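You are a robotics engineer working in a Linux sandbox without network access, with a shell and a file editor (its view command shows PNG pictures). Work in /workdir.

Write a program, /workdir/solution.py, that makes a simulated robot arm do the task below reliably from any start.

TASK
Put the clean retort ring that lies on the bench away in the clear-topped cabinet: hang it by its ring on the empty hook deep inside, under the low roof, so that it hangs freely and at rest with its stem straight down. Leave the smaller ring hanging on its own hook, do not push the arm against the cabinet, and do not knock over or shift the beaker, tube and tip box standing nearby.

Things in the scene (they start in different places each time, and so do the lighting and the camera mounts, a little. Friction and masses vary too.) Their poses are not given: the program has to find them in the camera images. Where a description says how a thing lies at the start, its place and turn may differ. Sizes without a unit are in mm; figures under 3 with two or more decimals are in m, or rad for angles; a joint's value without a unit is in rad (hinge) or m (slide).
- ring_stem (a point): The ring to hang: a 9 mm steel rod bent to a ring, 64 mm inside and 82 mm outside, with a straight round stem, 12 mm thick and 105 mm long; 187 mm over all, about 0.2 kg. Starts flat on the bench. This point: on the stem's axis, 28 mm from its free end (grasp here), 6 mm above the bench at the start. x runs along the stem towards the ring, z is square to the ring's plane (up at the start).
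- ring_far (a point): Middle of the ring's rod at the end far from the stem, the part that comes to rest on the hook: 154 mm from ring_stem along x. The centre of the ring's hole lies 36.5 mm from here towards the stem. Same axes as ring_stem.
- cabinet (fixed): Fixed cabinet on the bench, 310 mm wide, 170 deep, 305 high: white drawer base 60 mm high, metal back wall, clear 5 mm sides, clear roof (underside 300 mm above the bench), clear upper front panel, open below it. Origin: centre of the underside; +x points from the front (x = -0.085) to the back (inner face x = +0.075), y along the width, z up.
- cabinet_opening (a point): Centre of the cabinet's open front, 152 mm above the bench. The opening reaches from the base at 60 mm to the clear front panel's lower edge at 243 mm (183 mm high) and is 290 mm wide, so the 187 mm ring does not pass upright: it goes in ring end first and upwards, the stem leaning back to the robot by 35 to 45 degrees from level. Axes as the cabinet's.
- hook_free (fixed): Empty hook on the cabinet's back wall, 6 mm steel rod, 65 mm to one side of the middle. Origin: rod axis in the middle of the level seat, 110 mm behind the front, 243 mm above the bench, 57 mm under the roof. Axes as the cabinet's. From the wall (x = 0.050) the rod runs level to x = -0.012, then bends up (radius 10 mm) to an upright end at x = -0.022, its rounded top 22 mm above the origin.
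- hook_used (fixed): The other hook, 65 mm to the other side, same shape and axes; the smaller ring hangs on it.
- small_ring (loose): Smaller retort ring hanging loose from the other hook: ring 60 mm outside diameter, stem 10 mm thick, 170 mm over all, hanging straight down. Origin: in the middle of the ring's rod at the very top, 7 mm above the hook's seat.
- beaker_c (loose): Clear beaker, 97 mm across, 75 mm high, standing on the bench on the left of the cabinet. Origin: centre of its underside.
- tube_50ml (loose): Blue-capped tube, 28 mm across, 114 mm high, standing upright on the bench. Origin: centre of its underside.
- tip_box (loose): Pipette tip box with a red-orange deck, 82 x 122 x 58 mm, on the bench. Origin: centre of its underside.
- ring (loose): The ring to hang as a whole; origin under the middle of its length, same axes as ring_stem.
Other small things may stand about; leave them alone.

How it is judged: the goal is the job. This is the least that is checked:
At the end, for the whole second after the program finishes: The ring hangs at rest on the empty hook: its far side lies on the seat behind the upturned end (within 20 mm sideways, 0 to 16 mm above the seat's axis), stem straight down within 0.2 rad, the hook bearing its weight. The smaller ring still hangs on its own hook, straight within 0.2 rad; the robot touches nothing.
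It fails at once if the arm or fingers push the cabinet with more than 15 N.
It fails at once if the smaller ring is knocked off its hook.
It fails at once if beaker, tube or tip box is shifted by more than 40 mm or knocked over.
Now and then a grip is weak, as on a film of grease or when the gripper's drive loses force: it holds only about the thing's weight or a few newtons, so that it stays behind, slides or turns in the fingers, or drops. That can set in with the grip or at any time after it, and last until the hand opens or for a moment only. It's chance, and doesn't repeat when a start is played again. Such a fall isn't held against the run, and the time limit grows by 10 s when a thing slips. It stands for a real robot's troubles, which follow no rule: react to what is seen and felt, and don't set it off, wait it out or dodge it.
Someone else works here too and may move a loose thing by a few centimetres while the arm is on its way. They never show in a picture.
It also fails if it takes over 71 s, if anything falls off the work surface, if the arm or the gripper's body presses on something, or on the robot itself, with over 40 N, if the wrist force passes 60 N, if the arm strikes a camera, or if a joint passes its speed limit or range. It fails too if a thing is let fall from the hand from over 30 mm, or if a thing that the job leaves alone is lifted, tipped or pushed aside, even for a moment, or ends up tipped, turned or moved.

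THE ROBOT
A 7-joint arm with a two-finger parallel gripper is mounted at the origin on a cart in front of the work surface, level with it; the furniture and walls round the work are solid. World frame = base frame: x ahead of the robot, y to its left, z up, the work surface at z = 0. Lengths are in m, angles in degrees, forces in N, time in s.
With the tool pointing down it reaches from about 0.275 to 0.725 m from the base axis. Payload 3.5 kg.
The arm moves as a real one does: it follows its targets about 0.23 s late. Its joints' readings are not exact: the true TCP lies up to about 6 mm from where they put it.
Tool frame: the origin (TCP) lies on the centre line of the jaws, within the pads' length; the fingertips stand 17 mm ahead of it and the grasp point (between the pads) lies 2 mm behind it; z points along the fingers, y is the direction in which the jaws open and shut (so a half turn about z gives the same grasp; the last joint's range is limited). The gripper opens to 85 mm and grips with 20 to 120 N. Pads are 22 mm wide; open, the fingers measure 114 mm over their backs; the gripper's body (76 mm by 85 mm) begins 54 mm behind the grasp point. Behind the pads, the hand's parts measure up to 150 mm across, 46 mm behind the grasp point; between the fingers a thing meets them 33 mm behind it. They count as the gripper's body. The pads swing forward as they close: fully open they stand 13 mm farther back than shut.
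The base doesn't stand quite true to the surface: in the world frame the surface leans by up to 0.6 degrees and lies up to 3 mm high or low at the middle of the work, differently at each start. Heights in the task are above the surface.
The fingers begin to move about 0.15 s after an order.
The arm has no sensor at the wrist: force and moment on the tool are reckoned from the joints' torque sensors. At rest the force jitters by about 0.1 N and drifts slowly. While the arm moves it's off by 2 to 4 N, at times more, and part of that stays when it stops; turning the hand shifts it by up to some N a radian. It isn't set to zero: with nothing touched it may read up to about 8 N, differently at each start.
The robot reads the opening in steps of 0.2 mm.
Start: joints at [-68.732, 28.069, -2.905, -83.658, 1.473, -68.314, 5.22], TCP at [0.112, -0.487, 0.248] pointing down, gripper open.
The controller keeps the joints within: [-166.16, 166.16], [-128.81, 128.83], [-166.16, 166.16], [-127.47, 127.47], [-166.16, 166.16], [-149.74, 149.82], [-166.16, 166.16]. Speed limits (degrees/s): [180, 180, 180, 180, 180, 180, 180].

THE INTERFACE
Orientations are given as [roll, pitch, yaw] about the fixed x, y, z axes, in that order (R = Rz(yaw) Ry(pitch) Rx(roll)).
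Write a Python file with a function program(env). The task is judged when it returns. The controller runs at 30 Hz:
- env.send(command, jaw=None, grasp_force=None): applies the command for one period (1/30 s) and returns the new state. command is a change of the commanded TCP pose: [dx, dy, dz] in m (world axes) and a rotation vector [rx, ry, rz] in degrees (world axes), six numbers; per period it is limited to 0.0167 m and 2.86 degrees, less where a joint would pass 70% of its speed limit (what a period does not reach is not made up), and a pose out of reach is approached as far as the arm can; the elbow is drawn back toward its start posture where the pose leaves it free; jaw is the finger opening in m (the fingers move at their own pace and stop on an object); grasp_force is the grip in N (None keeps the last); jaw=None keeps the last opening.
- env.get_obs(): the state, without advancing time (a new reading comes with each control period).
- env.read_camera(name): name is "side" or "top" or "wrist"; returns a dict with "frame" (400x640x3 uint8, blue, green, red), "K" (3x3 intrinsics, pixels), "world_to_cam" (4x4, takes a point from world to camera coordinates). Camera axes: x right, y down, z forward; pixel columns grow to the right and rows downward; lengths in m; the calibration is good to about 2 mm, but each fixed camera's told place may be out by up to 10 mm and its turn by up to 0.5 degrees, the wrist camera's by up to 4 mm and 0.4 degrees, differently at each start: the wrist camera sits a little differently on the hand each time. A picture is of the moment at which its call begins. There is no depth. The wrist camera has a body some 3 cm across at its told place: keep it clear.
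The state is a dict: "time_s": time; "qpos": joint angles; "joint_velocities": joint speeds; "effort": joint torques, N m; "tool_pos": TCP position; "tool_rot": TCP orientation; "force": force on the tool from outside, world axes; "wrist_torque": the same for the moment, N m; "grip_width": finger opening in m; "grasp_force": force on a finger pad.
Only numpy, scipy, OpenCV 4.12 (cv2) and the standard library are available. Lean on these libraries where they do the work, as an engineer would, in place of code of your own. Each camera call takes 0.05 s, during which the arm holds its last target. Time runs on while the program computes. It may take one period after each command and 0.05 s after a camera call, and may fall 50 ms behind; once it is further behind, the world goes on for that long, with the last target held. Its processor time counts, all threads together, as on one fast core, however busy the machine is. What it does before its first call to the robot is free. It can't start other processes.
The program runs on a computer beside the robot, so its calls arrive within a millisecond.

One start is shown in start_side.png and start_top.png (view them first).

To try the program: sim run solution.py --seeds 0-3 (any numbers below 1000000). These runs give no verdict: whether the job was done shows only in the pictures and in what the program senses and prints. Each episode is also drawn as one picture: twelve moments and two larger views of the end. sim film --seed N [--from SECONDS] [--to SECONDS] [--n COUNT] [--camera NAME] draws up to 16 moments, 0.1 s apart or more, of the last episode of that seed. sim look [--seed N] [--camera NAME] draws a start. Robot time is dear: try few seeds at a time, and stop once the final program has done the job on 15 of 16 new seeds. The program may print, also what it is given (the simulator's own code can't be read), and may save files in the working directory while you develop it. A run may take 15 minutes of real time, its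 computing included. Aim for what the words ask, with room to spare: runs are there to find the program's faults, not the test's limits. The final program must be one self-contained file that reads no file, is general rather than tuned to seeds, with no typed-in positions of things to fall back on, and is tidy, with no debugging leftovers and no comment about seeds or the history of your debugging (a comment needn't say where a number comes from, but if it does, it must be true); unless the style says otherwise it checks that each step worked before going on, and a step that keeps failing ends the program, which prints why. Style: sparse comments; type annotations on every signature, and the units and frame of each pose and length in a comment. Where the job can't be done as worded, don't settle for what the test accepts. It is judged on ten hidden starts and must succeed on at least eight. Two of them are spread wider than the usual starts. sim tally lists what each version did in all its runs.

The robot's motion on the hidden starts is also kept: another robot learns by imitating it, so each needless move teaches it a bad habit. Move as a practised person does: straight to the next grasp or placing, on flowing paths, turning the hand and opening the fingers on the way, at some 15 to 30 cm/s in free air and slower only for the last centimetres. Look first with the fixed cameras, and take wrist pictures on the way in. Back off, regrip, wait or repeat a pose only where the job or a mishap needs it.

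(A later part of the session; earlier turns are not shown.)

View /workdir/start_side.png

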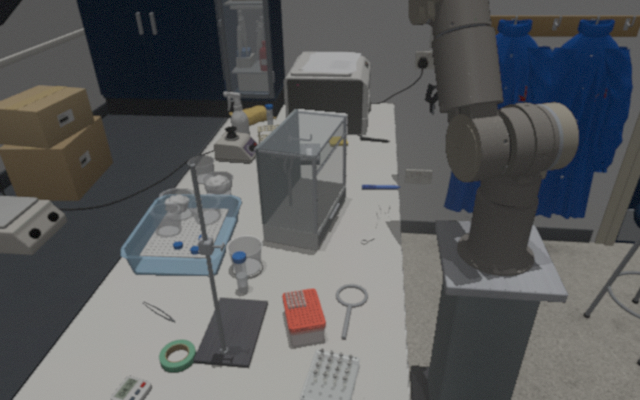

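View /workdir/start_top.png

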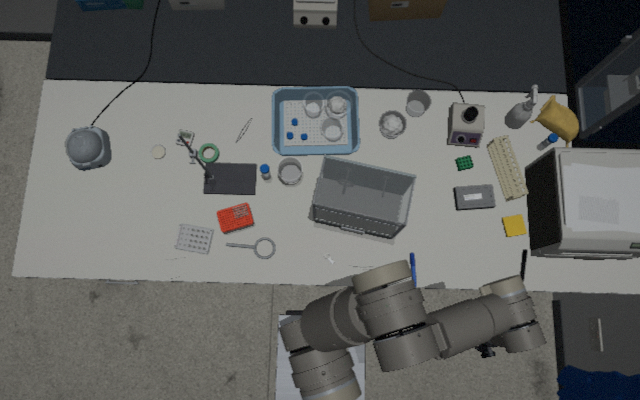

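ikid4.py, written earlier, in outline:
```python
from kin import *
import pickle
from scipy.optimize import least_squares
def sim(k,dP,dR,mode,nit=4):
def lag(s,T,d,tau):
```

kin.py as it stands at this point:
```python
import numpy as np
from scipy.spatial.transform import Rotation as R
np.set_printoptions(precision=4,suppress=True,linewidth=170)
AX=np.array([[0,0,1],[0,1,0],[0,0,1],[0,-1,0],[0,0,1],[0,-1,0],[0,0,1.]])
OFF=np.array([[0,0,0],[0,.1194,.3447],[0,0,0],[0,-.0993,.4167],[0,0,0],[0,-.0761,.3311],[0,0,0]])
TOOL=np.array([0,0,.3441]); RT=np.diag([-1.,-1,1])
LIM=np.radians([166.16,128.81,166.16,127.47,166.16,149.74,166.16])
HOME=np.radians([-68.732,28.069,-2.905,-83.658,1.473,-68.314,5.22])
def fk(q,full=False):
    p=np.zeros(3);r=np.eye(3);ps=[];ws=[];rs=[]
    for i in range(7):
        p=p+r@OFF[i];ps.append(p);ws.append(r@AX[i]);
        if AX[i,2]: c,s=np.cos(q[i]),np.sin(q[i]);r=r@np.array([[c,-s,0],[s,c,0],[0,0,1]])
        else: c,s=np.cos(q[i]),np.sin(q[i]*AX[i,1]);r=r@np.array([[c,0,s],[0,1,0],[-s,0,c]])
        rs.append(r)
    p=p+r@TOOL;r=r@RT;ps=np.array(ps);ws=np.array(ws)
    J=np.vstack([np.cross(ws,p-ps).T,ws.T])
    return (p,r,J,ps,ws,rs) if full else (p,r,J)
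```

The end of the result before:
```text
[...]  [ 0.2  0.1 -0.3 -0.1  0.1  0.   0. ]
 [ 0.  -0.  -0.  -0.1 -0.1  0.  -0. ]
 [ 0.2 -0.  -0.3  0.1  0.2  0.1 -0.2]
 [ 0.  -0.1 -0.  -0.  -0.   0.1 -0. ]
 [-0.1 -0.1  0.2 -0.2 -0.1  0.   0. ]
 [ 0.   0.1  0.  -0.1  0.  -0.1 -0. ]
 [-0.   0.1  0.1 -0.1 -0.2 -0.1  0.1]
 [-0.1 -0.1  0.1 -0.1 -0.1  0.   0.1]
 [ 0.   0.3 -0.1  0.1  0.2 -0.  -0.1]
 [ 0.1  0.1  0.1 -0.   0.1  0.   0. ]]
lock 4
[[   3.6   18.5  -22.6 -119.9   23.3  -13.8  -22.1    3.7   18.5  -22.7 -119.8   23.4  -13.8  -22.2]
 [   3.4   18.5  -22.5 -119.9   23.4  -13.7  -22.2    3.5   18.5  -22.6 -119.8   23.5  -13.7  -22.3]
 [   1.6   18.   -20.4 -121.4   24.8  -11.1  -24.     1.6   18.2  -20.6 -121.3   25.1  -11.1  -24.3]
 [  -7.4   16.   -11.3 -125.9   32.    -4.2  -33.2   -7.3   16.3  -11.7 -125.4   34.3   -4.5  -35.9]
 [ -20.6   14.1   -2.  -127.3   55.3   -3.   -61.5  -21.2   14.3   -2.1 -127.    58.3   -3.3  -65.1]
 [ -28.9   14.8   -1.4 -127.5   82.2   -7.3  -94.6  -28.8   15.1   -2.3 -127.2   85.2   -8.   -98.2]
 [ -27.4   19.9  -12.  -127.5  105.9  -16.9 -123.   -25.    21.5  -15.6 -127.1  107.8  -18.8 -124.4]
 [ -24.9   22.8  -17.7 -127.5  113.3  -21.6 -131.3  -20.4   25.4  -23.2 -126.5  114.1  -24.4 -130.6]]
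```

```bash
cd /workdir; cat > ikid5.py <<'E'
from ikid4 import *
def rot(az,tilt,spin=0):
    return R.from_euler('z',az,degrees=True)*R.from_euler('y',-tilt,degrees=True)*R.from_euler('x',180,degrees=True)*R.from_euler('z',spin,degrees=True)
W=[([.28,-.34,.38],rot(-20,30),2),([.40,-.18,.38],rot(-22,50),1.8),([.42,.0,.36],rot(-35,45),1.5),([.40,.25,.25],rot(35,0,-40),2.4),([.45,.25,.13],rot(35,0,-110),1.8),([.38,.05,.25],rot(10,30),2.5)]
p=P[0];r=R.from_matrix(RR[0]);PP=[p];RS=[r.as_matrix()];ends=[]
for a,b,T_ in W:
    n=int(T_*30);w=(b*r.inv()).as_rotvec()
    for i in range(1,n+16):
        s=.5-.5*np.cos(np.pi*min(i,n)/n);PP.append(p+(np.array(a)-p)*s);RS.append((R.from_rotvec(w*s)*r).as_matrix())
    p=np.array(a);r=b;ends.append(len(PP)-2)
PP=np.array(PP);RS=np.array(RS);w=R.from_matrix(RS[1:]@RS[:-1].transpose(0,2,1)).as_rotvec();m=np.linalg.norm(w,axis=1,keepdims=True);dR1=R.from_rotvec(w*np.minimum(1,0.05/np.maximum(m,1e-9))).as_matrix()
print('''[ -53.    -1.4   -5.  -100.9   21.4  -57.5  -45.7] [-0.5 -3.   2.2]
 [ -59.   -25.4   25.2 -127.2   38.9  -31.   -35.5] [  2.6 -22.4  24.1]
 [-100.7  -78.8   42.  -122.7   69.1  -80.3  -21.7] [ -9.7 -40.1  31.3]
 [ -79.2  -49.2   93.7 -103.4   50.5  -80.8  -71.9] [ -9.1 -39.3  32.5]
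 [ -88.7  -40.5  128.  -109.6   38.9  -52.3 -125.2] [ -9.4 -39.9  32.1]''')
for k in ([0.0028,0.0127,0.0249,0.071,-0.0032,-0.0441,0.001],[0,.0225,.0217,.0268,.0104,.0111,0],[0]+[.021]*5+[0]):
    s=sim(np.array(k),np.diff(PP,axis=0),dR1,'lock');print(k)
    for e in ends+[ends[-2]+58]: print(np.degrees(s[e-4]).round(1),((fk(s[e])[0]-PP[e+1])*1000).round(1))
E
python3 ikid5.py
```

```text
max deg 3.2160750430581095 3.2017511827672744
[ -53.    -1.4   -5.  -100.9   21.4  -57.5  -45.7] [-0.5 -3.   2.2]
 [ -59.   -25.4   25.2 -127.2   38.9  -31.   -35.5] [  2.6 -22.4  24.1]
 [-100.7  -78.8   42.  -122.7   69.1  -80.3  -21.7] [ -9.7 -40.1  31.3]
 [ -79.2  -49.2   93.7 -103.4   50.5  -80.8  -71.9] [ -9.1 -39.3  32.5]
 [ -88.7  -40.5  128.  -109.6   38.9  -52.3 -125.2] [ -9.4 -39.9  32.1]
[0.0028, 0.0127, 0.0249, 0.071, -0.0032, -0.0441, 0.001]
[ -50.3   -0.7   -7.5 -100.2   21.4  -57.5  -45.7] [-0.2 -3.   2.2]
[ -49.8  -20.4   18.9 -127.5   24.1  -26.4  -25.2] [ -9.5 -50.    8.7]
[-121.8  -82.3   28.9 -121.3   73.3 -101.5  -37.7] [-43.4 -79.6  24.4]
[-123.9  -99.2   29.5  -95.7   93.2 -149.7 -109.4] [-43.4 -79.6  24.4]
[-127.9 -115.7   25.9 -102.7  119.8 -149.7 -162.1] [-43.4 -79.6  24.4]
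[-159.   -90.3   28.1 -127.5   79.1 -149.7 -107.4] [-36.1 -79.7  32.5]
[-152.2  -95.2   31.8 -127.5   83.8 -149.7 -122.6] [-38.3 -79.7  29.9]
[0, 0.0225, 0.0217, 0.0268, 0.0104, 0.0111, 0]
[ -52.1   -1.1   -5.8 -100.6   21.4  -57.5  -45.7] [-0.2 -3.   2.2]
[  10.2  -13.9  -24.7 -127.5  -29.2  -23.    27.9] [-28.2 -42.8   3.2]
[  81.8   24.7  -67.8 -121.5  -24.5  -26.2   74.7] [ -6.7 -89.2 -11. ]
[ 38.4  22.9  -8.5 -95.5   0.3 -64.4 -46.2] [ -6.7 -89.2 -11. ]
[  29.3   32.    -0.2 -104.5   -5.   -41.5 -113.7] [ -6.7 -89.2 -11. ]
[  38.    11.9  -41.9 -118.7   26.8  -28.9  -33.8] [ -6.7 -89.2 -11. ]
[  29.1   14.4  -31.7 -116.8   29.4  -32.2  -59.5] [ -6.7 -89.2 -11. ]
[0, 0.021, 0.021, 0.021, 0.021, 0.021, 0]
[ -52.9   -1.4   -5.  -100.8   21.4  -57.6  -45.7] [-0.2 -3.   2.2]
[ -45.6  -16.7   21.7 -127.5   31.1  -18.3  -33.9] [ 49.6 -19.1   9.5]
[ -76.9  -50.9   61.4 -127.5   76.7  -21.7  -43.6] [128.5 -57.8 109.6]
[-17.6  25.5  46.3 -69.4   7.1 -89.7 -65.2] [128.5 -57.8 109.6]
[  -1.8   60.8   79.2  -31.5  -48.3 -129.9 -121. ] [128.5 -57.8 109.6]
[ -21.1    3.6   -2.5 -109.9   60.2  -45.9  -89.7] [128.5 -57.8 109.6]
[ -27.1   11.5    8.2 -100.4   50.7  -58.3  -99.2] [128.5 -57.8 109.6]
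```

```bash
cd /workdir; cat > cabs.py <<'E'
import pickle,numpy as np,cv2
d=pickle.load(open('d/start0.pkl','rb'))['top']
T=np.linalg.inv(d['world_to_cam'])
def bp(u,v,z):
    r=T[:3,:3]@np.linalg.inv(d['K'])@[u/1.5+170,v/1.5+110,1]; return T[:3,3]+r*(z-T[2,3])/r[2]
# roof back corners read off the montages
for s,(a,b) in {1:((244,61),(390,64)),2:((265,61),(410,67)),3:((272,62),(413,85)),4:((273,73),(415,90)),5:((291,38),(425,72)),8:((218,53),(362,54)),9:((311,57),(444,105)),10:((267,33),(405,61)),11:((295,63),(431,111)),15:((228,43),(364,89)),17:((297,60),(443,87)),21:((242,77),(383,97)),23:((214,43),(352,81))}.items():
    A,B=bp(*a,.305),bp(*b,.305);y=(A-B)/np.linalg.norm(A-B);x=np.array([y[1],-y[0],0]);c=(A+B)/2-.085*x
    print(s,c[:2].round(3),'r %.3f az %.1f yaw %.1f'%(np.hypot(*c[:2]),np.degrees(np.arctan2(c[1],c[0])),np.degrees(np.arctan2(x[1],x[0]))))
E
python3 cabs.py
cat > stat.py <<'E'
from kin import *
def Rz(a):return R.from_euler('z',a,degrees=True).as_matrix()
def Ry(a):return R.from_euler('y',a,degrees=True).as_matrix()
def Rx(a):return R.from_euler('x',a,degrees=True).as_matrix()
def tool(far,th,al=-4,along=.146,yaw=0):
    Rr=Rz(yaw)@Ry(-th);Rt=Rr@Ry(-al)@Rx(180)
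    return far-Rr[:,0]*along-Rt[:,2]*.013,Rt
def ik(q,p,r,n=30):
    for _ in range(n):
        a,b,J=fk(q);e=np.r_[p-a,R.from_matrix(r@b.T).as_rotvec()]
        if np.abs(e).max()<1e-6:return q
        d=J.T@np.linalg.solve(J@J.T+1e-5*np.eye(6),e);q=q+d*min(1,.3/np.abs(d).max())
for far,th in (((-.085,.215),40),((-.03,.26),55),((.02,.2825),70),((.02,.2505),87)):
    p,r=tool(np.array([.62+far[0],0,far[1]]),th);print('---',p,th)
    q=ik(np.radians([0,20,0,-130,5,20,0]),p,r,100);pn=None
    for sg in (1,-1):
        qq=q.copy();pn=None
        for i in range(100):
            n=np.linalg.svd(fk(qq)[2])[2][-1];n=n*(sg*np.sign(n[2]) if pn is None else np.sign(n@pn));pn=n
            if i%8==0:print(sg,i,np.degrees(qq).round(0),'elbow',fk(qq,1)[3][3].round(2))
            qq=ik(qq+n*.04,p,r)
E
mv stat.py stat1.py; python3 stat1.py
```

```text
1 [ 0.6   -0.174] r 0.624 az -16.1 yaw -1.7
2 [ 0.596 -0.216] r 0.634 az -19.9 yaw -2.9
3 [ 0.576 -0.215] r 0.615 az -20.4 yaw -10.1
4 [ 0.558 -0.221] r 0.600 az -21.6 yaw -7.6
5 [ 0.619 -0.242] r 0.665 az -21.3 yaw -15.5
8 [ 0.621 -0.117] r 0.632 az -10.7 yaw -0.8
9 [ 0.564 -0.272] r 0.626 az -25.8 yaw -21.4
10 [ 0.637 -0.199] r 0.667 az -17.4 yaw -12.6
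11 [ 0.55  -0.241] r 0.601 az -23.7 yaw -20.9
15 [ 0.598 -0.101] r 0.606 az -9.6 yaw -20.1
17 [ 0.576 -0.272] r 0.637 az -25.2 yaw -11.4
21 [ 0.546 -0.151] r 0.567 az -15.5 yaw -8.8
23 [ 0.605 -0.078] r 0.610 az -7.3 yaw -16.6
--- [0.4155 0.     0.1317] 40
1 0 [  17.   22.   -4. -143.   19.   21.   -6.] elbow [0.13 0.06 0.73]
1 8 [   9.   18.    4. -144.   28.   20.  -16.] elbow [0.13 0.04 0.74]
1 16 [  -0.   15.   14. -145.   36.   19.  -25.] elbow [0.13 0.02 0.74]
1 24 [ -10.   13.   25. -147.   43.   19.  -32.] elbow [0.14 0.01 0.74]
1 32 [ -20.   11.   38. -150.   49.   21.  -37.] elbow [ 0.14 -0.01  0.74]
1 40 [ -30.    9.   52. -153.   55.   23.  -39.] elbow [ 0.15 -0.02  0.74]
1 48 [ -39.    8.   66. -156.   60.   25.  -39.] elbow [ 0.16 -0.03  0.74]
1 56 [ -47.    7.   81. -159.   66.   28.  -38.] elbow [ 0.18 -0.04  0.75]
1 64 [ -54.    7.   96. -161.   73.   31.  -38.] elbow [ 0.19 -0.04  0.75]
1 72 [ -61.    8.  111. -162.   80.   34.  -38.] elbow [ 0.21 -0.05  0.75]
1 80 [ -68.   10.  125. -163.   89.   37.  -41.] elbow [ 0.22 -0.07  0.74]
1 88 [ -74.   15.  134. -162.   98.   42.  -49.] elbow [ 0.23 -0.12  0.73]
1 96 [ -76.   24.  139. -160.  105.   49.  -59.] elbow [ 0.24 -0.18  0.7 ]
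-1 0 [  17.   22.   -4. -143.   19.   21.   -6.] elbow [0.13 0.06 0.73]
-1 8 [  25.   26.  -12. -144.   10.   24.    5.] elbow [0.14 0.09 0.73]
-1 16 [  31.   30.  -19. -144.    1.   27.   16.] elbow [0.14 0.12 0.72]
-1 24 [  37.   36.  -27. -144.   -8.   32.   27.] elbow [0.15 0.15 0.71]
-1 32 [  41.   43.  -34. -145.  -16.   39.   37.] elbow [0.16 0.19 0.69]
-1 40 [  44.   51.  -42. -146.  -23.   47.   46.] elbow [0.17 0.23 0.66]
-1 48 [  45.   60.  -49. -146.  -29.   57.   54.] elbow [0.19 0.27 0.62]
-1 56 [  45.   71.  -56. -147.  -33.   68.   60.] elbow [0.21 0.3  0.56]
-1 64 [  44.   81.  -62. -147.  -36.   81.   65.] elbow [0.24 0.33 0.49]
-1 72 [  41.   92.  -68. -148.  -37.   93.   69.] elbow [0.26 0.34 0.42]
-1 80 [  36.  102.  -75. -149.  -37.  106.   71.] elbow [0.29 0.33 0.35]
-1 88 [  29.  111.  -81. -151.  -37.  119.   73.] elbow [0.32 0.3  0.29]
-1 96 [  21.  119.  -88. -153.  -36.  132.   73.] elbow [0.34 0.26 0.23]
--- [0.4962 0.     0.1486] 55
1 0 [  11.   31.    4. -145.   16.   48.   -4.] elbow [0.21 0.06 0.7 ]
1 8 [   1.   27.   15. -147.   22.   47.  -11.] elbow [0.21 0.03 0.7 ]
1 16 [  -9.   25.   28. -150.   28.   48.  -18.] elbow [ 0.22 -0.    0.7 ]
1 24 [ -18.   23.   41. -153.   34.   49.  -23.] elbow [ 0.22 -0.03  0.7 ]
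1 32 [ -27.   22.   54. -155.   41.   51.  -27.] elbow [ 0.23 -0.05  0.7 ]
1 40 [ -35.   22.   68. -158.   48.   54.  -31.] elbow [ 0.24 -0.07  0.7 ]
1 48 [ -42.   23.   82. -160.   56.   56.  -34.] elbow [ 0.26 -0.09  0.69]
1 56 [ -49.   25.   96. -161.   64.   60.  -38.] elbow [ 0.27 -0.12  0.68]
1 64 [ -55.   28.  109. -162.   73.   63.  -43.] elbow [ 0.28 -0.14  0.67]
1 72 [ -61.   34.  121. -162.   81.   68.  -49.] elbow [ 0.29 -0.18  0.64]
1 80 [ -65.   42.  130. -162.   89.   74.  -57.] elbow [ 0.31 -0.23  0.61]
1 88 [ -68.   51.  138. -161.   94.   81.  -67.] elbow [ 0.32 -0.27  0.55]
1 96 [ -70.   62.  145. -160.   98.   90.  -76.] elbow [ 0.32 -0.3   0.49]
-1 0 [  11.   31.    4. -145.   16.   48.   -4.] elbow [0.21 0.06 0.7 ]
-1 8 [  20.   36.   -7. -143.   11.   49.    5.] elbow [0.21 0.1  0.69]
-1 16 [  28.   42.  -17. -142.    5.   52.   15.] elbow [0.22 0.14 0.67]
-1 24 [  34.   49.  -26. -142.   -0.   56.   25.] elbow [0.22 0.19 0.65]
-1 32 [  39.   58.  -34. -141.   -5.   62.   36.] elbow [0.23 0.23 0.61]
-1 40 [  42.   68.  -42. -142.   -9.   69.   46.] elbow [0.24 0.28 0.56]
-1 48 [  44.   79.  -49. -142.  -11.   78.   56.] elbow [0.25 0.31 0.5 ]
-1 56 [  44.   89.  -55. -142.  -12.   87.   65.] elbow [0.26 0.33 0.43]
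-1 64 [  42.  100.  -62. -142.  -12.   97.   74.] elbow [0.27 0.34 0.35]
-1 72 [  38.  111.  -68. -143.  -10.  106.   82.] elbow [0.28 0.32 0.28]
-1 80 [  33.  121.  -75. -143.   -6.  116.   90.] elbow [0.29 0.3  0.21]
-1 88 [  25.  129.  -82. -144.   -0.  125.   98.] elbow [0.3  0.26 0.16]
-1 96 [  17.  135.  -89. -145.    7.  132.  105.] elbow [0.31 0.22 0.12]
--- [0.5782 0.     0.1506] 70
1 0 [   5.   46.    9. -140.   13.   73.   -5.] elbow [0.31 0.05 0.62]
1 8 [  -5.   43.   21. -144.   16.   73.  -14.] elbow [ 0.31 -0.    0.63]
1 16 [ -15.   41.   34. -147.   20.   74.  -21.] elbow [ 0.31 -0.04  0.62]
1 24 [ -24.   40.   47. -150.   25.   76.  -28.] elbow [ 0.32 -0.08  0.62]
1 32 [ -32.   41.   60. -152.   30.   77.  -35.] elbow [ 0.32 -0.12  0.6 ]
1 40 [ -40.   43.   73. -154.   36.   80.  -42.] elbow [ 0.33 -0.16  0.58]
1 48 [ -48.   47.   86. -156.   43.   82.  -49.] elbow [ 0.33 -0.2   0.56]
1 56 [ -54.   52.   98. -158.   49.   85.  -58.] elbow [ 0.34 -0.24  0.52]
1 64 [ -60.   59.  109. -158.   54.   88.  -67.] elbow [ 0.34 -0.27  0.48]
1 72 [ -65.   68.  119. -159.   59.   91.  -78.] elbow [ 0.33 -0.31  0.42]
1 80 [ -68.   78.  127. -159.   63.   95.  -89.] elbow [ 0.32 -0.33  0.35]
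1 88 [ -71.   89.  134. -159.   65.   98. -101.] elbow [ 0.31 -0.34  0.28]
1 96 [ -74.  100.  140. -159.   67.  102. -113.] elbow [ 0.3  -0.33  0.21]
-1 0 [   5.   46.    9. -140.   13.   73.   -5.] elbow [0.31 0.05 0.62]
-1 8 [  14.   50.   -2. -138.   11.   73.    4.] elbow [0.3  0.1  0.61]
-1 16 [  23.   56.  -13. -135.   10.   74.   14.] elbow [0.3  0.15 0.59]
-1 24 [  30.   64.  -23. -133.    9.   76.   25.] elbow [0.3  0.2  0.56]
-1 32 [  36.   73.  -31. -132.    8.   78.   36.] elbow [0.29 0.25 0.52]
-1 40 [  40.   83.  -39. -130.    9.   81.   48.] elbow [0.28 0.3  0.46]
-1 48 [  43.   94.  -47. -130.    9.   84.   61.] elbow [0.27 0.32 0.39]
-1 56 [  44.  104.  -54. -129.   11.   88.   73.] elbow [0.26 0.34 0.32]
-1 64 [  43.  115.  -61. -129.   13.   91.   85.] elbow [0.25 0.34 0.24]
-1 72 [  41.  126.  -69. -128.   17.   95.   97.] elbow [0.24 0.32 0.18]
-1 80 [  36.  135.  -78. -129.   21.   98.  107.] elbow [0.24 0.29 0.12]
-1 88 [  28.  144.  -87. -129.   26.  101.  117.] elbow [0.23 0.26 0.07]
-1 96 [  19.  150.  -97. -131.   32.  104.  125.] elbow [0.23 0.22 0.03]
--- [0.6195 0.     0.1063] 87
1 0 [  -1.   70.   13. -131.    5.  104.  -11.] elbow [0.4  0.01 0.46]
1 8 [ -11.   68.   23. -135.    1.  105.  -21.] elbow [ 0.4  -0.05  0.46]
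1 16 [ -20.   68.   34. -139.   -2.  104.  -32.] elbow [ 0.39 -0.11  0.45]
1 24 [ -30.   69.   44. -143.   -3.  102.  -43.] elbow [ 0.38 -0.16  0.43]
1 32 [ -39.   72.   55. -146.   -4.  100.  -53.] elbow [ 0.37 -0.22  0.39]
1 40 [ -48.   77.   65. -148.   -4.   97.  -64.] elbow [ 0.34 -0.26  0.35]
1 48 [ -56.   83.   74. -151.   -3.   93.  -75.] elbow [ 0.31 -0.3   0.3 ]
1 56 [ -64.   90.   82. -152.   -0.   88.  -87.] elbow [ 0.28 -0.33  0.24]
1 64 [ -71.   99.   88. -153.    2.   83.  -98.] elbow [ 0.24 -0.34  0.18]
1 72 [ -78.  108.   93. -153.    6.   77. -110.] elbow [ 0.2  -0.33  0.12]
1 80 [ -84.  118.   95. -153.    9.   71. -122.] elbow [ 0.16 -0.31  0.06]
1 88 [ -91.  128.   96. -152.   13.   66. -134.] elbow [ 0.12 -0.27  0.01]
1 96 [ -98.  138.   94. -150.   17.   61. -146.] elbow [ 0.09 -0.22 -0.03]
-1 0 [  -1.   70.   13. -131.    5.  104.  -11.] elbow [0.4  0.01 0.46]
-1 8 [   8.   73.    4. -127.   10.  104.   -0.] elbow [0.39 0.08 0.46]
-1 16 [  16.   78.   -6. -123.   15.  102.   11.] elbow [0.38 0.13 0.44]
-1 24 [  24.   84.  -14. -120.   20.   99.   21.] elbow [0.37 0.19 0.42]
-1 32 [  31.   90.  -23. -117.   26.   96.   32.] elbow [0.34 0.24 0.38]
-1 40 [  37.   98.  -31. -114.   31.   92.   43.] elbow [0.31 0.28 0.33]
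-1 48 [  43.  107.  -39. -112.   36.   87.   54.] elbow [0.28 0.31 0.28]
-1 56 [  47.  117.  -46. -110.   40.   82.   65.] elbow [0.24 0.33 0.22]
-1 64 [  50.  127.  -54. -108.   44.   77.   76.] elbow [0.2  0.33 0.16]
-1 72 [  51.  137.  -62. -108.   47.   71.   87.] elbow [0.16 0.32 0.1 ]
-1 80 [  50.  147.  -71. -107.   49.   66.   98.] elbow [0.13 0.29 0.05]
-1 88 [  45.  156.  -81. -108.   51.   63.  108.] elbow [0.11 0.26 0.  ]
-1 96 [  37.  164.  -93. -109.   53.   61.  116.] elbow [ 0.1   0.23 -0.03]
```

```bash
cd /workdir; sed -i '/^for far,th/,$d' stat1.py; cat > stat2.py <<'E'
from stat1 import *
for far,th in (((-.085,.215),40),((-.03,.26),55),((.02,.2825),70),((.02,.2505),87)):
    p,r=tool(np.array([.62+far[0],0,far[1]]),th);print('---',p,th)
    q=ik(np.radians([0,40,-25,-126,150,-50,-150]),p,r,100);pn=None
    for sg in (1,-1):
        qq=q.copy();pn=None
        for i in range(49):
            n=np.linalg.svd(fk(qq)[2])[2][-1];n=n*(sg*np.sign(n[2]) if pn is None else np.sign(n@pn));pn=n
            if i%8==0:print(sg,i,np.degrees(qq).round(0),'elbow',fk(qq,1)[3][3].round(2))
            qq=ik(qq+n*.04,p,r)
E
python3 stat2.py
```

```text
--- [0.4155 0.     0.1317] 40
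1 0 [  -2.   23.  -18. -133.  124.  -19. -136.] elbow [0.14 0.02 0.74]
1 8 [ -11.   21.   -9. -137.  130.  -18. -146.] elbow [ 0.13 -0.    0.74]
1 16 [ -20.   19.   -1. -141.  138.  -19. -157.] elbow [ 0.13 -0.03  0.74]
1 24 [ -29.   18.    7. -145.  146.  -20. -167.] elbow [ 0.13 -0.05  0.74]
1 32 [ -36.   18.   15. -150.  155.  -22. -178.] elbow [ 0.14 -0.07  0.73]
1 40 [ -43.   18.   23. -154.  165.  -25. -188.] elbow [ 0.14 -0.09  0.73]
1 48 [ -50.   19.   33. -158.  175.  -28. -196.] elbow [ 0.15 -0.12  0.72]
-1 0 [  -2.   23.  -18. -133.  124.  -19. -136.] elbow [0.14 0.02 0.74]
-1 8 [   9.   27.  -27. -130.  119.  -21. -126.] elbow [0.14 0.05 0.74]
-1 16 [  18.   32.  -37. -127.  115.  -26. -118.] elbow [0.15 0.09 0.73]
-1 24 [  27.   39.  -47. -125.  114.  -33. -111.] elbow [0.16 0.14 0.71]
-1 32 [  33.   48.  -57. -124.  115.  -42. -105.] elbow [0.17 0.19 0.69]
-1 40 [  37.   58.  -66. -123.  116.  -53. -101.] elbow [0.2  0.25 0.64]
-1 48 [  38.   68.  -75. -123.  118.  -65.  -97.] elbow [0.22 0.29 0.59]
--- [0.4962 0.     0.1486] 55
1 0 [   3.   38.  -28. -134.  145.  -48. -153.] elbow [0.22 0.04 0.7 ]
1 8 [  -7.   35.  -17. -137.  148.  -47. -163.] elbow [ 0.21 -0.    0.7 ]
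1 16 [ -17.   33.   -7. -142.  152.  -47. -172.] elbow [ 0.21 -0.04  0.7 ]
1 24 [ -26.   32.    4. -146.  158.  -48. -181.] elbow [ 0.21 -0.08  0.69]
1 32 [ -35.   33.   15. -150.  164.  -51. -190.] elbow [ 0.21 -0.12  0.68]
1 40 [ -42.   34.   25. -155.  172.  -54. -199.] elbow [ 0.22 -0.16  0.66]
1 48 [ -48.   37.   36. -159.  180.  -58. -207.] elbow [ 0.23 -0.2   0.64]
-1 0 [   3.   38.  -28. -134.  145.  -48. -153.] elbow [0.22 0.04 0.7 ]
-1 8 [  12.   43.  -38. -130.  142.  -51. -144.] elbow [0.22 0.09 0.69]
-1 16 [  21.   49.  -48. -128.  140.  -55. -134.] elbow [0.23 0.14 0.67]
-1 24 [  27.   57.  -57. -126.  139.  -60. -124.] elbow [0.24 0.2  0.64]
-1 32 [  32.   66.  -66. -125.  139.  -68. -114.] elbow [0.25 0.25 0.59]
-1 40 [  34.   76.  -75. -124.  140.  -76. -105.] elbow [0.26 0.29 0.54]
-1 48 [  34.   87.  -83. -125.  142.  -85.  -96.] elbow [0.28 0.32 0.47]
--- [0.5782 0.     0.1506] 70
1 0 [   2.   54.  -26. -130.  159.  -74. -159.] elbow [0.31 0.04 0.62]
1 8 [  -7.   51.  -15. -133.  159.  -73. -169.] elbow [ 0.31 -0.02  0.63]
1 16 [ -17.   50.   -4. -137.  160.  -73. -179.] elbow [ 0.31 -0.07  0.62]
1 24 [ -26.   50.    7. -141.  162.  -74. -189.] elbow [ 0.3  -0.13  0.6 ]
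1 32 [ -35.   52.   18. -144.  165.  -75. -199.] elbow [ 0.3  -0.18  0.58]
1 40 [ -43.   55.   30. -148.  169.  -77. -210.] elbow [ 0.29 -0.23  0.54]
1 48 [ -49.   60.   40. -151.  174.  -80. -221.] elbow [ 0.29 -0.27  0.49]
-1 0 [   2.   54.  -26. -130.  159.  -74. -159.] elbow [0.31 0.04 0.62]
-1 8 [  11.   59.  -37. -127.  159.  -75. -148.] elbow [0.31 0.1  0.61]
-1 16 [  19.   65.  -47. -125.  160.  -77. -137.] elbow [0.31 0.16 0.58]
-1 24 [  26.   73.  -57. -124.  162.  -79. -126.] elbow [0.31 0.22 0.55]
-1 32 [  30.   82.  -66. -123.  164.  -82. -114.] elbow [0.31 0.27 0.49]
-1 40 [  33.   91.  -74. -123.  166.  -86. -102.] elbow [0.3  0.31 0.43]
-1 48 [  35.  101.  -82. -123.  169.  -89.  -90.] elbow [0.29 0.33 0.36]
--- [0.6195 0.     0.1063] 87
1 0 [  -1.   78.  -20. -122.  173. -105. -163.] elbow [0.4  0.02 0.46]
1 8 [  -9.   76.  -11. -124.  167. -104. -174.] elbow [ 0.4  -0.04  0.46]
1 16 [ -18.   75.   -1. -125.  161. -103. -185.] elbow [ 0.39 -0.11  0.45]
1 24 [ -27.   76.    8. -127.  156. -101. -197.] elbow [ 0.37 -0.17  0.43]
1 32 [ -36.   79.   18. -128.  152.  -97. -208.] elbow [ 0.35 -0.22  0.39]
1 40 [ -44.   83.   27. -130.  149.  -93. -220.] elbow [ 0.32 -0.27  0.35]
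1 48 [ -52.   89.   36. -131.  146.  -88. -231.] elbow [ 0.29 -0.31  0.3 ]
-1 0 [  -1.   78.  -20. -122.  173. -105. -163.] elbow [0.4  0.02 0.46]
-1 8 [   8.   81.  -29. -121.  179. -104. -151.] elbow [0.4  0.09 0.45]
-1 16 [  16.   86.  -38. -121.  186. -103. -140.] elbow [0.39 0.15 0.43]
-1 24 [  23.   92.  -46. -120.  192. -100. -128.] elbow [0.37 0.21 0.4 ]
-1 32 [  29.   99.  -54. -120.  198.  -96. -116.] elbow [0.34 0.26 0.36]
-1 40 [  35.  107.  -61. -120.  203.  -92. -105.] elbow [0.31 0.3  0.3 ]
-1 48 [  39.  116.  -69. -120.  206.  -86.  -93.] elbow [0.27 0.33 0.24]
```

```bash
cd /workdir; cat > cabfit0.py <<'E'
import pickle,cv2,numpy as np
from scipy.spatial.transform import Rotation as R
log,pics=pickle.load(open('d/p2.pkl','rb'))
c=pics[2][1]['wrist'];im=c['frame']
def st(im): return np.clip((im.astype(float)-40)*2,0,255).astype(np.uint8)
cv2.imwrite('pics/a.png',st(cv2.resize(im[60:320,30:450],None,fx=4,fy=4,interpolation=cv2.INTER_CUBIC)))
im=pics[3][1]['wrist']['frame'];im2=pics[7][1]['wrist']['frame']
cv2.imwrite('pics/b.png',st(np.vstack([cv2.resize(im[0:200,260:640],None,fx=4,fy=4,interpolation=cv2.INTER_CUBIC),cv2.resize(im2[0:230,:],(1520,546),interpolation=cv2.INTER_CUBIC)])))
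E
python3 cabfit0.py
```

View /workdir/pics/a.png

View /workdir/pics/b.png

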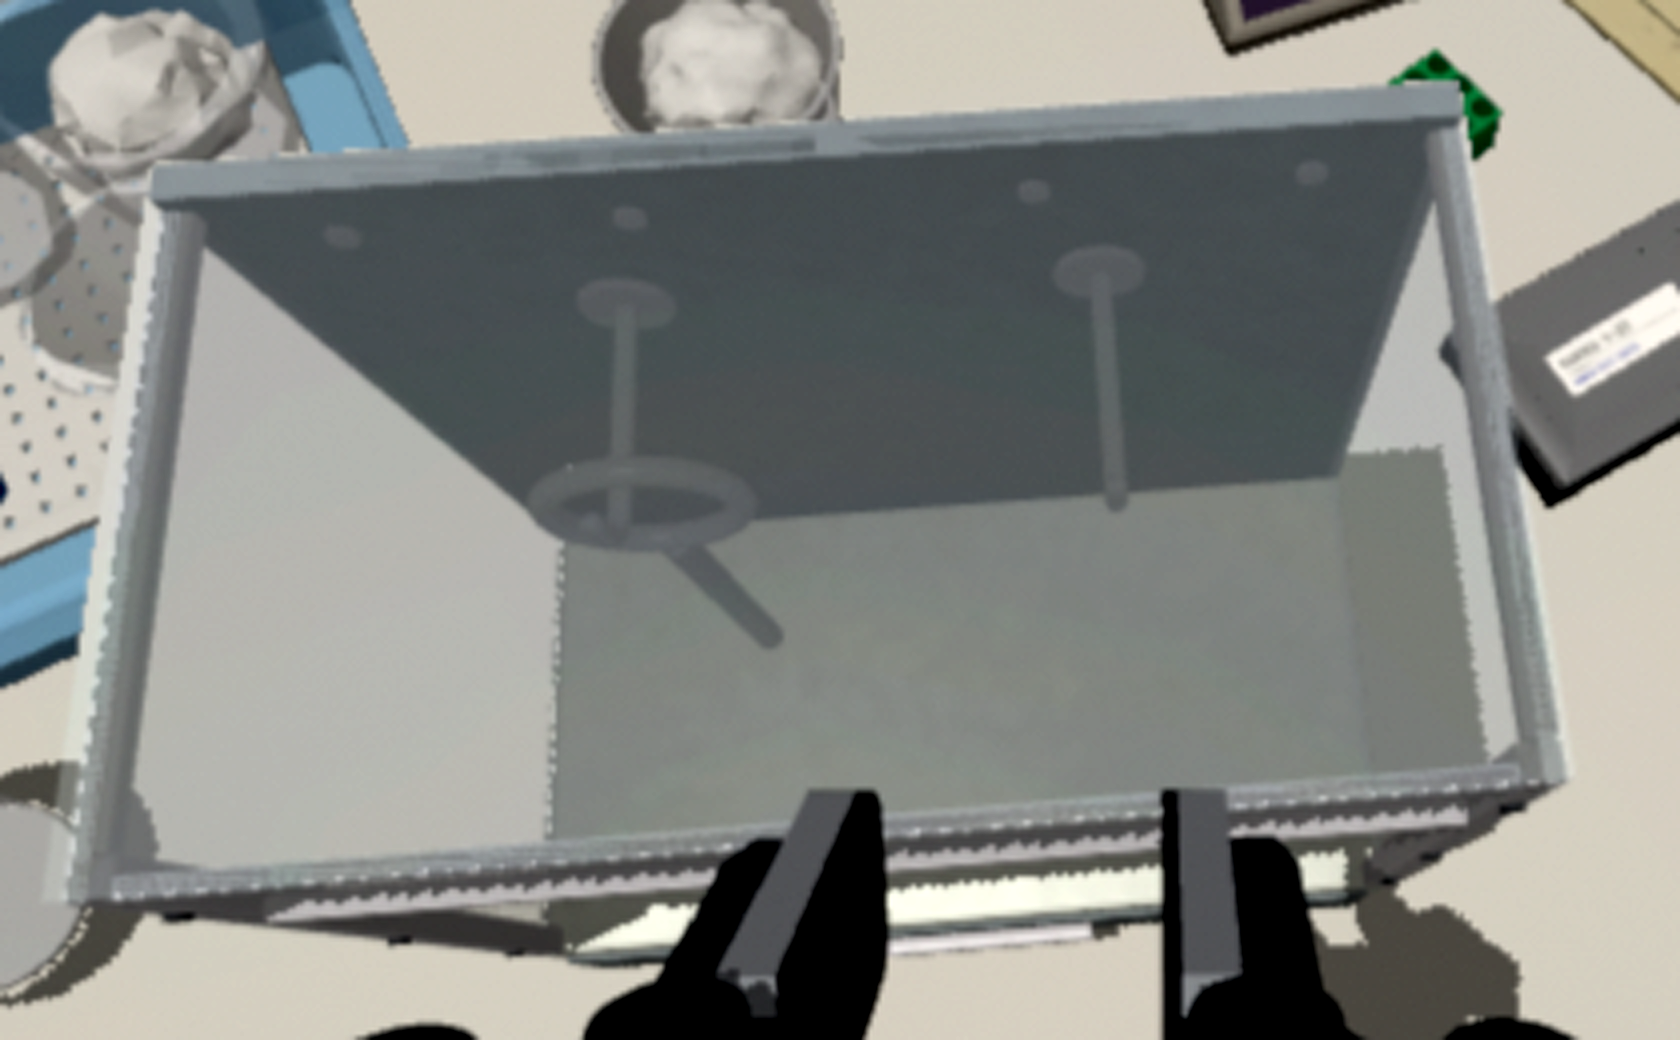

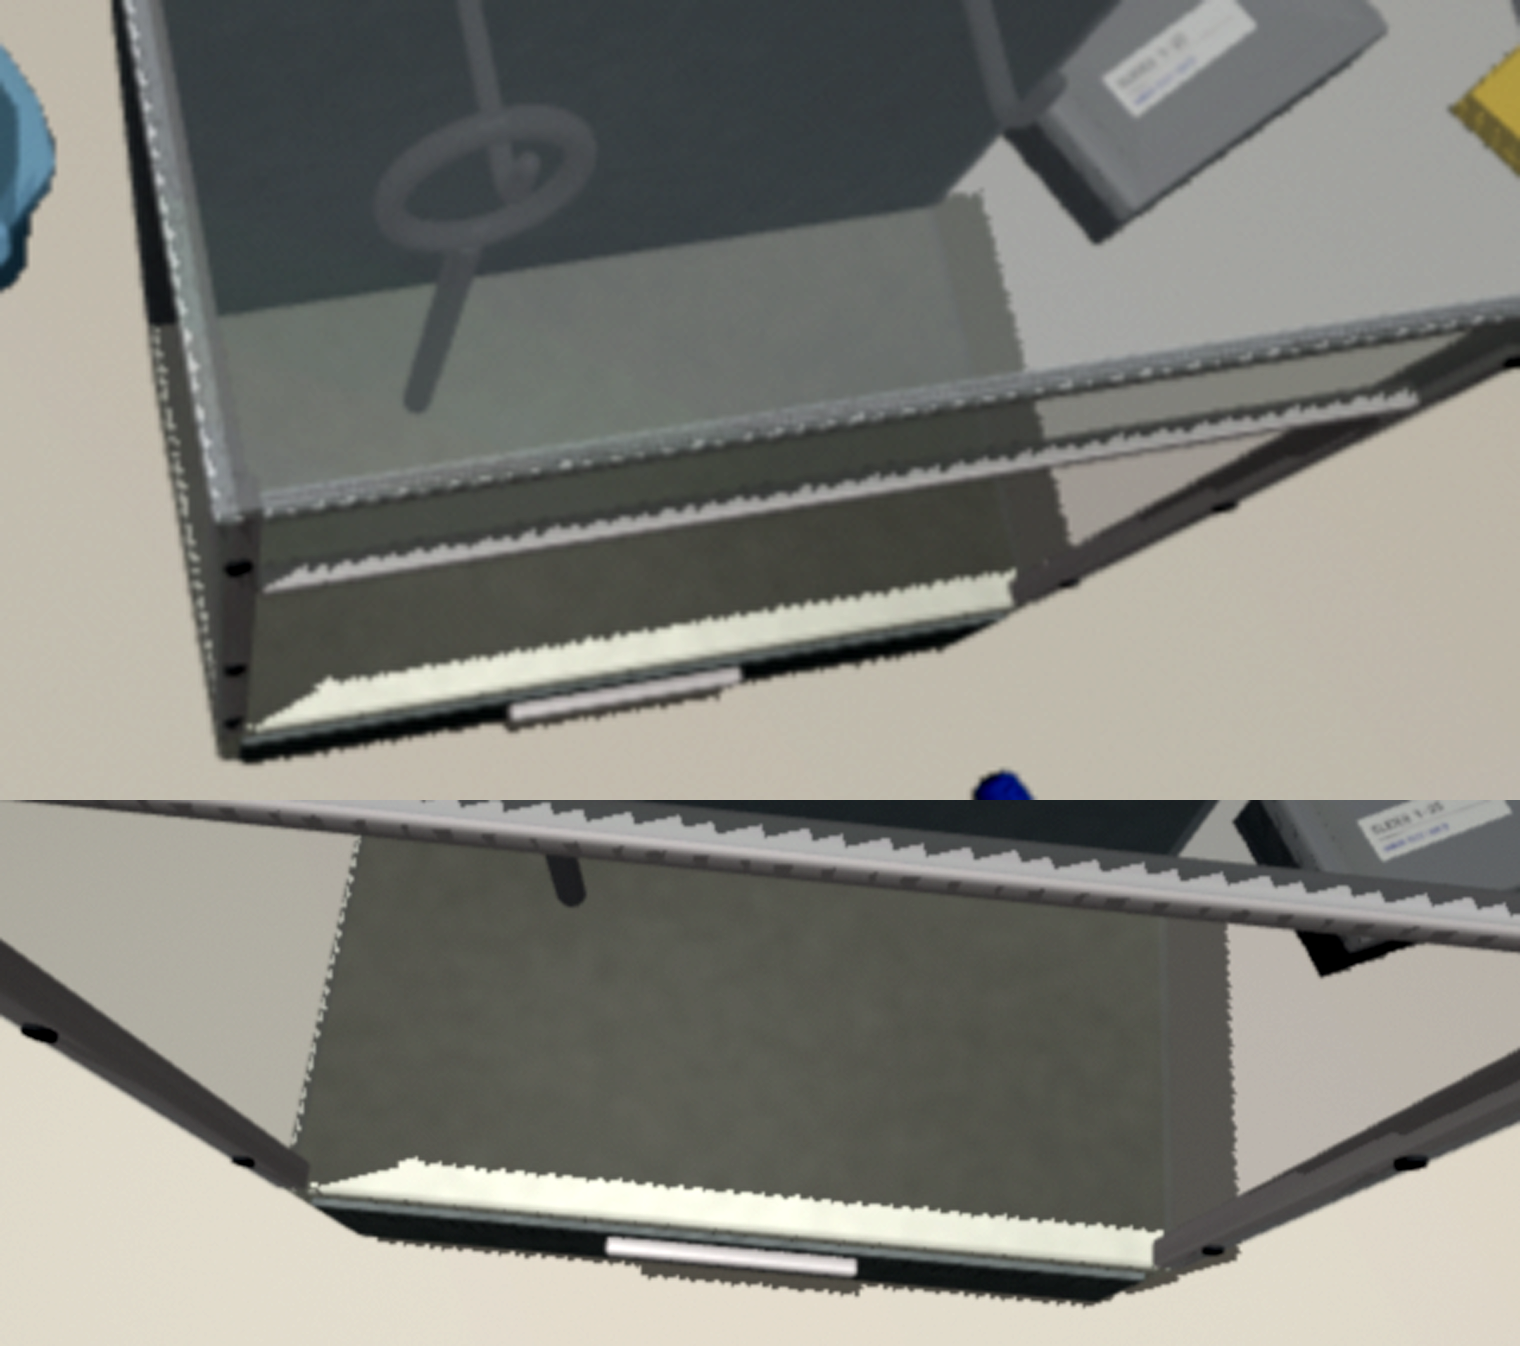

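```bash
cd /workdir; cat > probe3.py <<'E'
import numpy as np, pickle, os
from scipy.spatial.transform import Rotation as R, RotationSpline
from scipy.interpolate import CubicSpline
def rot(az,tilt,spin=0):
    return R.from_euler('z',az,degrees=True)*R.from_euler('y',-tilt,degrees=True)*R.from_euler('x',180,degrees=True)*R.from_euler('z',spin,degrees=True)
def program(env):
    o=env.get_obs(); log=[]; pics=[(o,{c:env.read_camera(c) for c in ('wrist','side','top')})]
    p=o['tool_pos'].copy();r=R.from_euler('xyz',o['tool_rot'],degrees=True)
    ts=[0,2.1,3.3,5.0]
    P=CubicSpline(ts,[p,[.43,-.2,.42],[.42,.05,.38],[.42,.24,.2]],bc_type='clamped')
    S=CubicSpline(ts,[[-77,0],[-20,36],[-5,26],[25,0]],bc_type='clamped')
    try:
        for i in range(1,160):
            t=min(i/30,5.0);a=P(t);b=rot(*S(t)) 
            o=env.send(np.r_[a-p,(b*r.inv()).as_rotvec(degrees=True)],jaw=.036);p,r=a,b;log.append((o,p,r.as_matrix()))
            if i in (60,70,80,159): pics.append((env.get_obs(),{'wrist':env.read_camera('wrist')}))
    finally:
        n=len([f for f in os.listdir('d') if f.startswith('look')])
        pickle.dump((log,pics),open(f'd/look{n}.pkl','wb'))
E
for s in 2 4 8 11 14 15 20 23; do sim run probe3.py --seeds $s | head -2; done
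python3 - <<'E'
import pickle,cv2,numpy as np
rows=[]
for n in range(8):
    log,pics=pickle.load(open(f'd/look{n}.pkl','rb'))
    rows.append(np.hstack([cv2.resize(p[1]['wrist']['frame'],None,fx=.6,fy=.6,interpolation=cv2.INTER_AREA) for p in pics]))
    o=pics[0][0];from scipy.spatial.transform import Rotation as R
    T=np.eye(4);T[:3,:3]=R.from_euler('xyz',o['tool_rot'],degrees=True).as_matrix();T[:3,3]=o['tool_pos']
    M=np.linalg.inv(T)@np.linalg.inv(pics[0][1]['wrist']['world_to_cam']);print(M[:3,3].round(4),R.from_matrix(M[:3,:3]).as_euler('xyz',degrees=True).round(1),pics[0][1]['wrist']['K'][[0,0,1],[0,2,2]].round(1),o['qpos'].round(1))
cv2.imwrite('pics/a.png',np.vstack(rows))
E
```

View /workdir/pics/a.png

```text
seed 2: ran (6.95 s)
  peaks (forces smoothed over 0.04 s; joint_speed as a share of its limit): {'wrist_N': 0.86, 'joint_speed': 0.16}
seed 4: ran (6.95 s)
  peaks (forces smoothed over 0.04 s; joint_speed as a share of its limit): {'wrist_N': 0.85, 'joint_speed': 0.16}
seed 8: ran (6.95 s)
  peaks (forces smoothed over 0.04 s; joint_speed as a share of its limit): {'wrist_N': 0.85, 'joint_speed': 0.16}
seed 11: ran (6.95 s)
  peaks (forces smoothed over 0.04 s; joint_speed as a share of its limit): {'wrist_N': 0.87, 'joint_speed': 0.16}
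seed 14: ran (6.95 s)
  peaks (forces smoothed over 0.04 s; joint_speed as a share of its limit): {'wrist_N': 0.85, 'joint_speed': 0.16}
seed 15: ran (6.95 s)
  peaks (forces smoothed over 0.04 s; joint_speed as a share of its limit): {'wrist_N': 0.86, 'joint_speed': 0.16}
seed 20: ran (6.95 s)
  peaks (forces smoothed over 0.04 s; joint_speed as a share of its limit): {'wrist_N': 0.86, 'joint_speed': 0.16}; upsets: ['ring was moved 26 mm at 4.6 s']
seed 23: ran (6.95 s)
  peaks (forces smoothed over 0.04 s; joint_speed as a share of its limit): {'wrist_N': 0.86, 'joint_speed': 0.16}; upsets: ['ring was moved 27 mm at 4.5 s']
[ 0.0771  0.0155 -0.1261] [-17.5  -0.   89.9] [364.4 321.3 199.8] [-68.7  28.1  -2.8 -84.    1.5 -68.3   5.2]
[ 0.0771  0.0155 -0.1261] [-17.5  -0.   89.9] [364.4 321.3 199.8] [-68.7  28.1  -2.8 -84.    1.5 -68.3   5.2]
[ 0.0771  0.0155 -0.1261] [-17.5  -0.   89.9] [364.4 321.3 199.8] [-68.7  28.1  -2.8 -84.    1.5 -68.3   5.2]
[ 0.0771  0.0155 -0.1261] [-17.5  -0.   89.9] [364.4 321.3 199.8] [-68.7  28.5  -2.8 -84.    1.5 -68.3   5.2]
[ 0.0771  0.0155 -0.1261] [-17.5  -0.   89.9] [364.4 321.3 199.8] [-68.7  28.1  -2.8 -84.    1.5 -68.3   5.2]
[ 0.0771  0.0155 -0.1261] [-17.5  -0.   89.9] [364.4 321.3 199.8] [-68.7  28.1  -2.8 -83.7   1.5 -68.3   5.2]
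[ 0.0771  0.0155 -0.1261] [-17.5  -0.   89.9] [364.4 321.3 199.8] [-68.7  28.5  -2.8 -83.7   1.5 -68.3   5.2]
[ 0.0771  0.0155 -0.1261] [-17.5  -0.   89.9] [364.4 321.3 199.8] [-68.7  28.1  -2.8 -83.7   1.5 -68.3   5.2]
```

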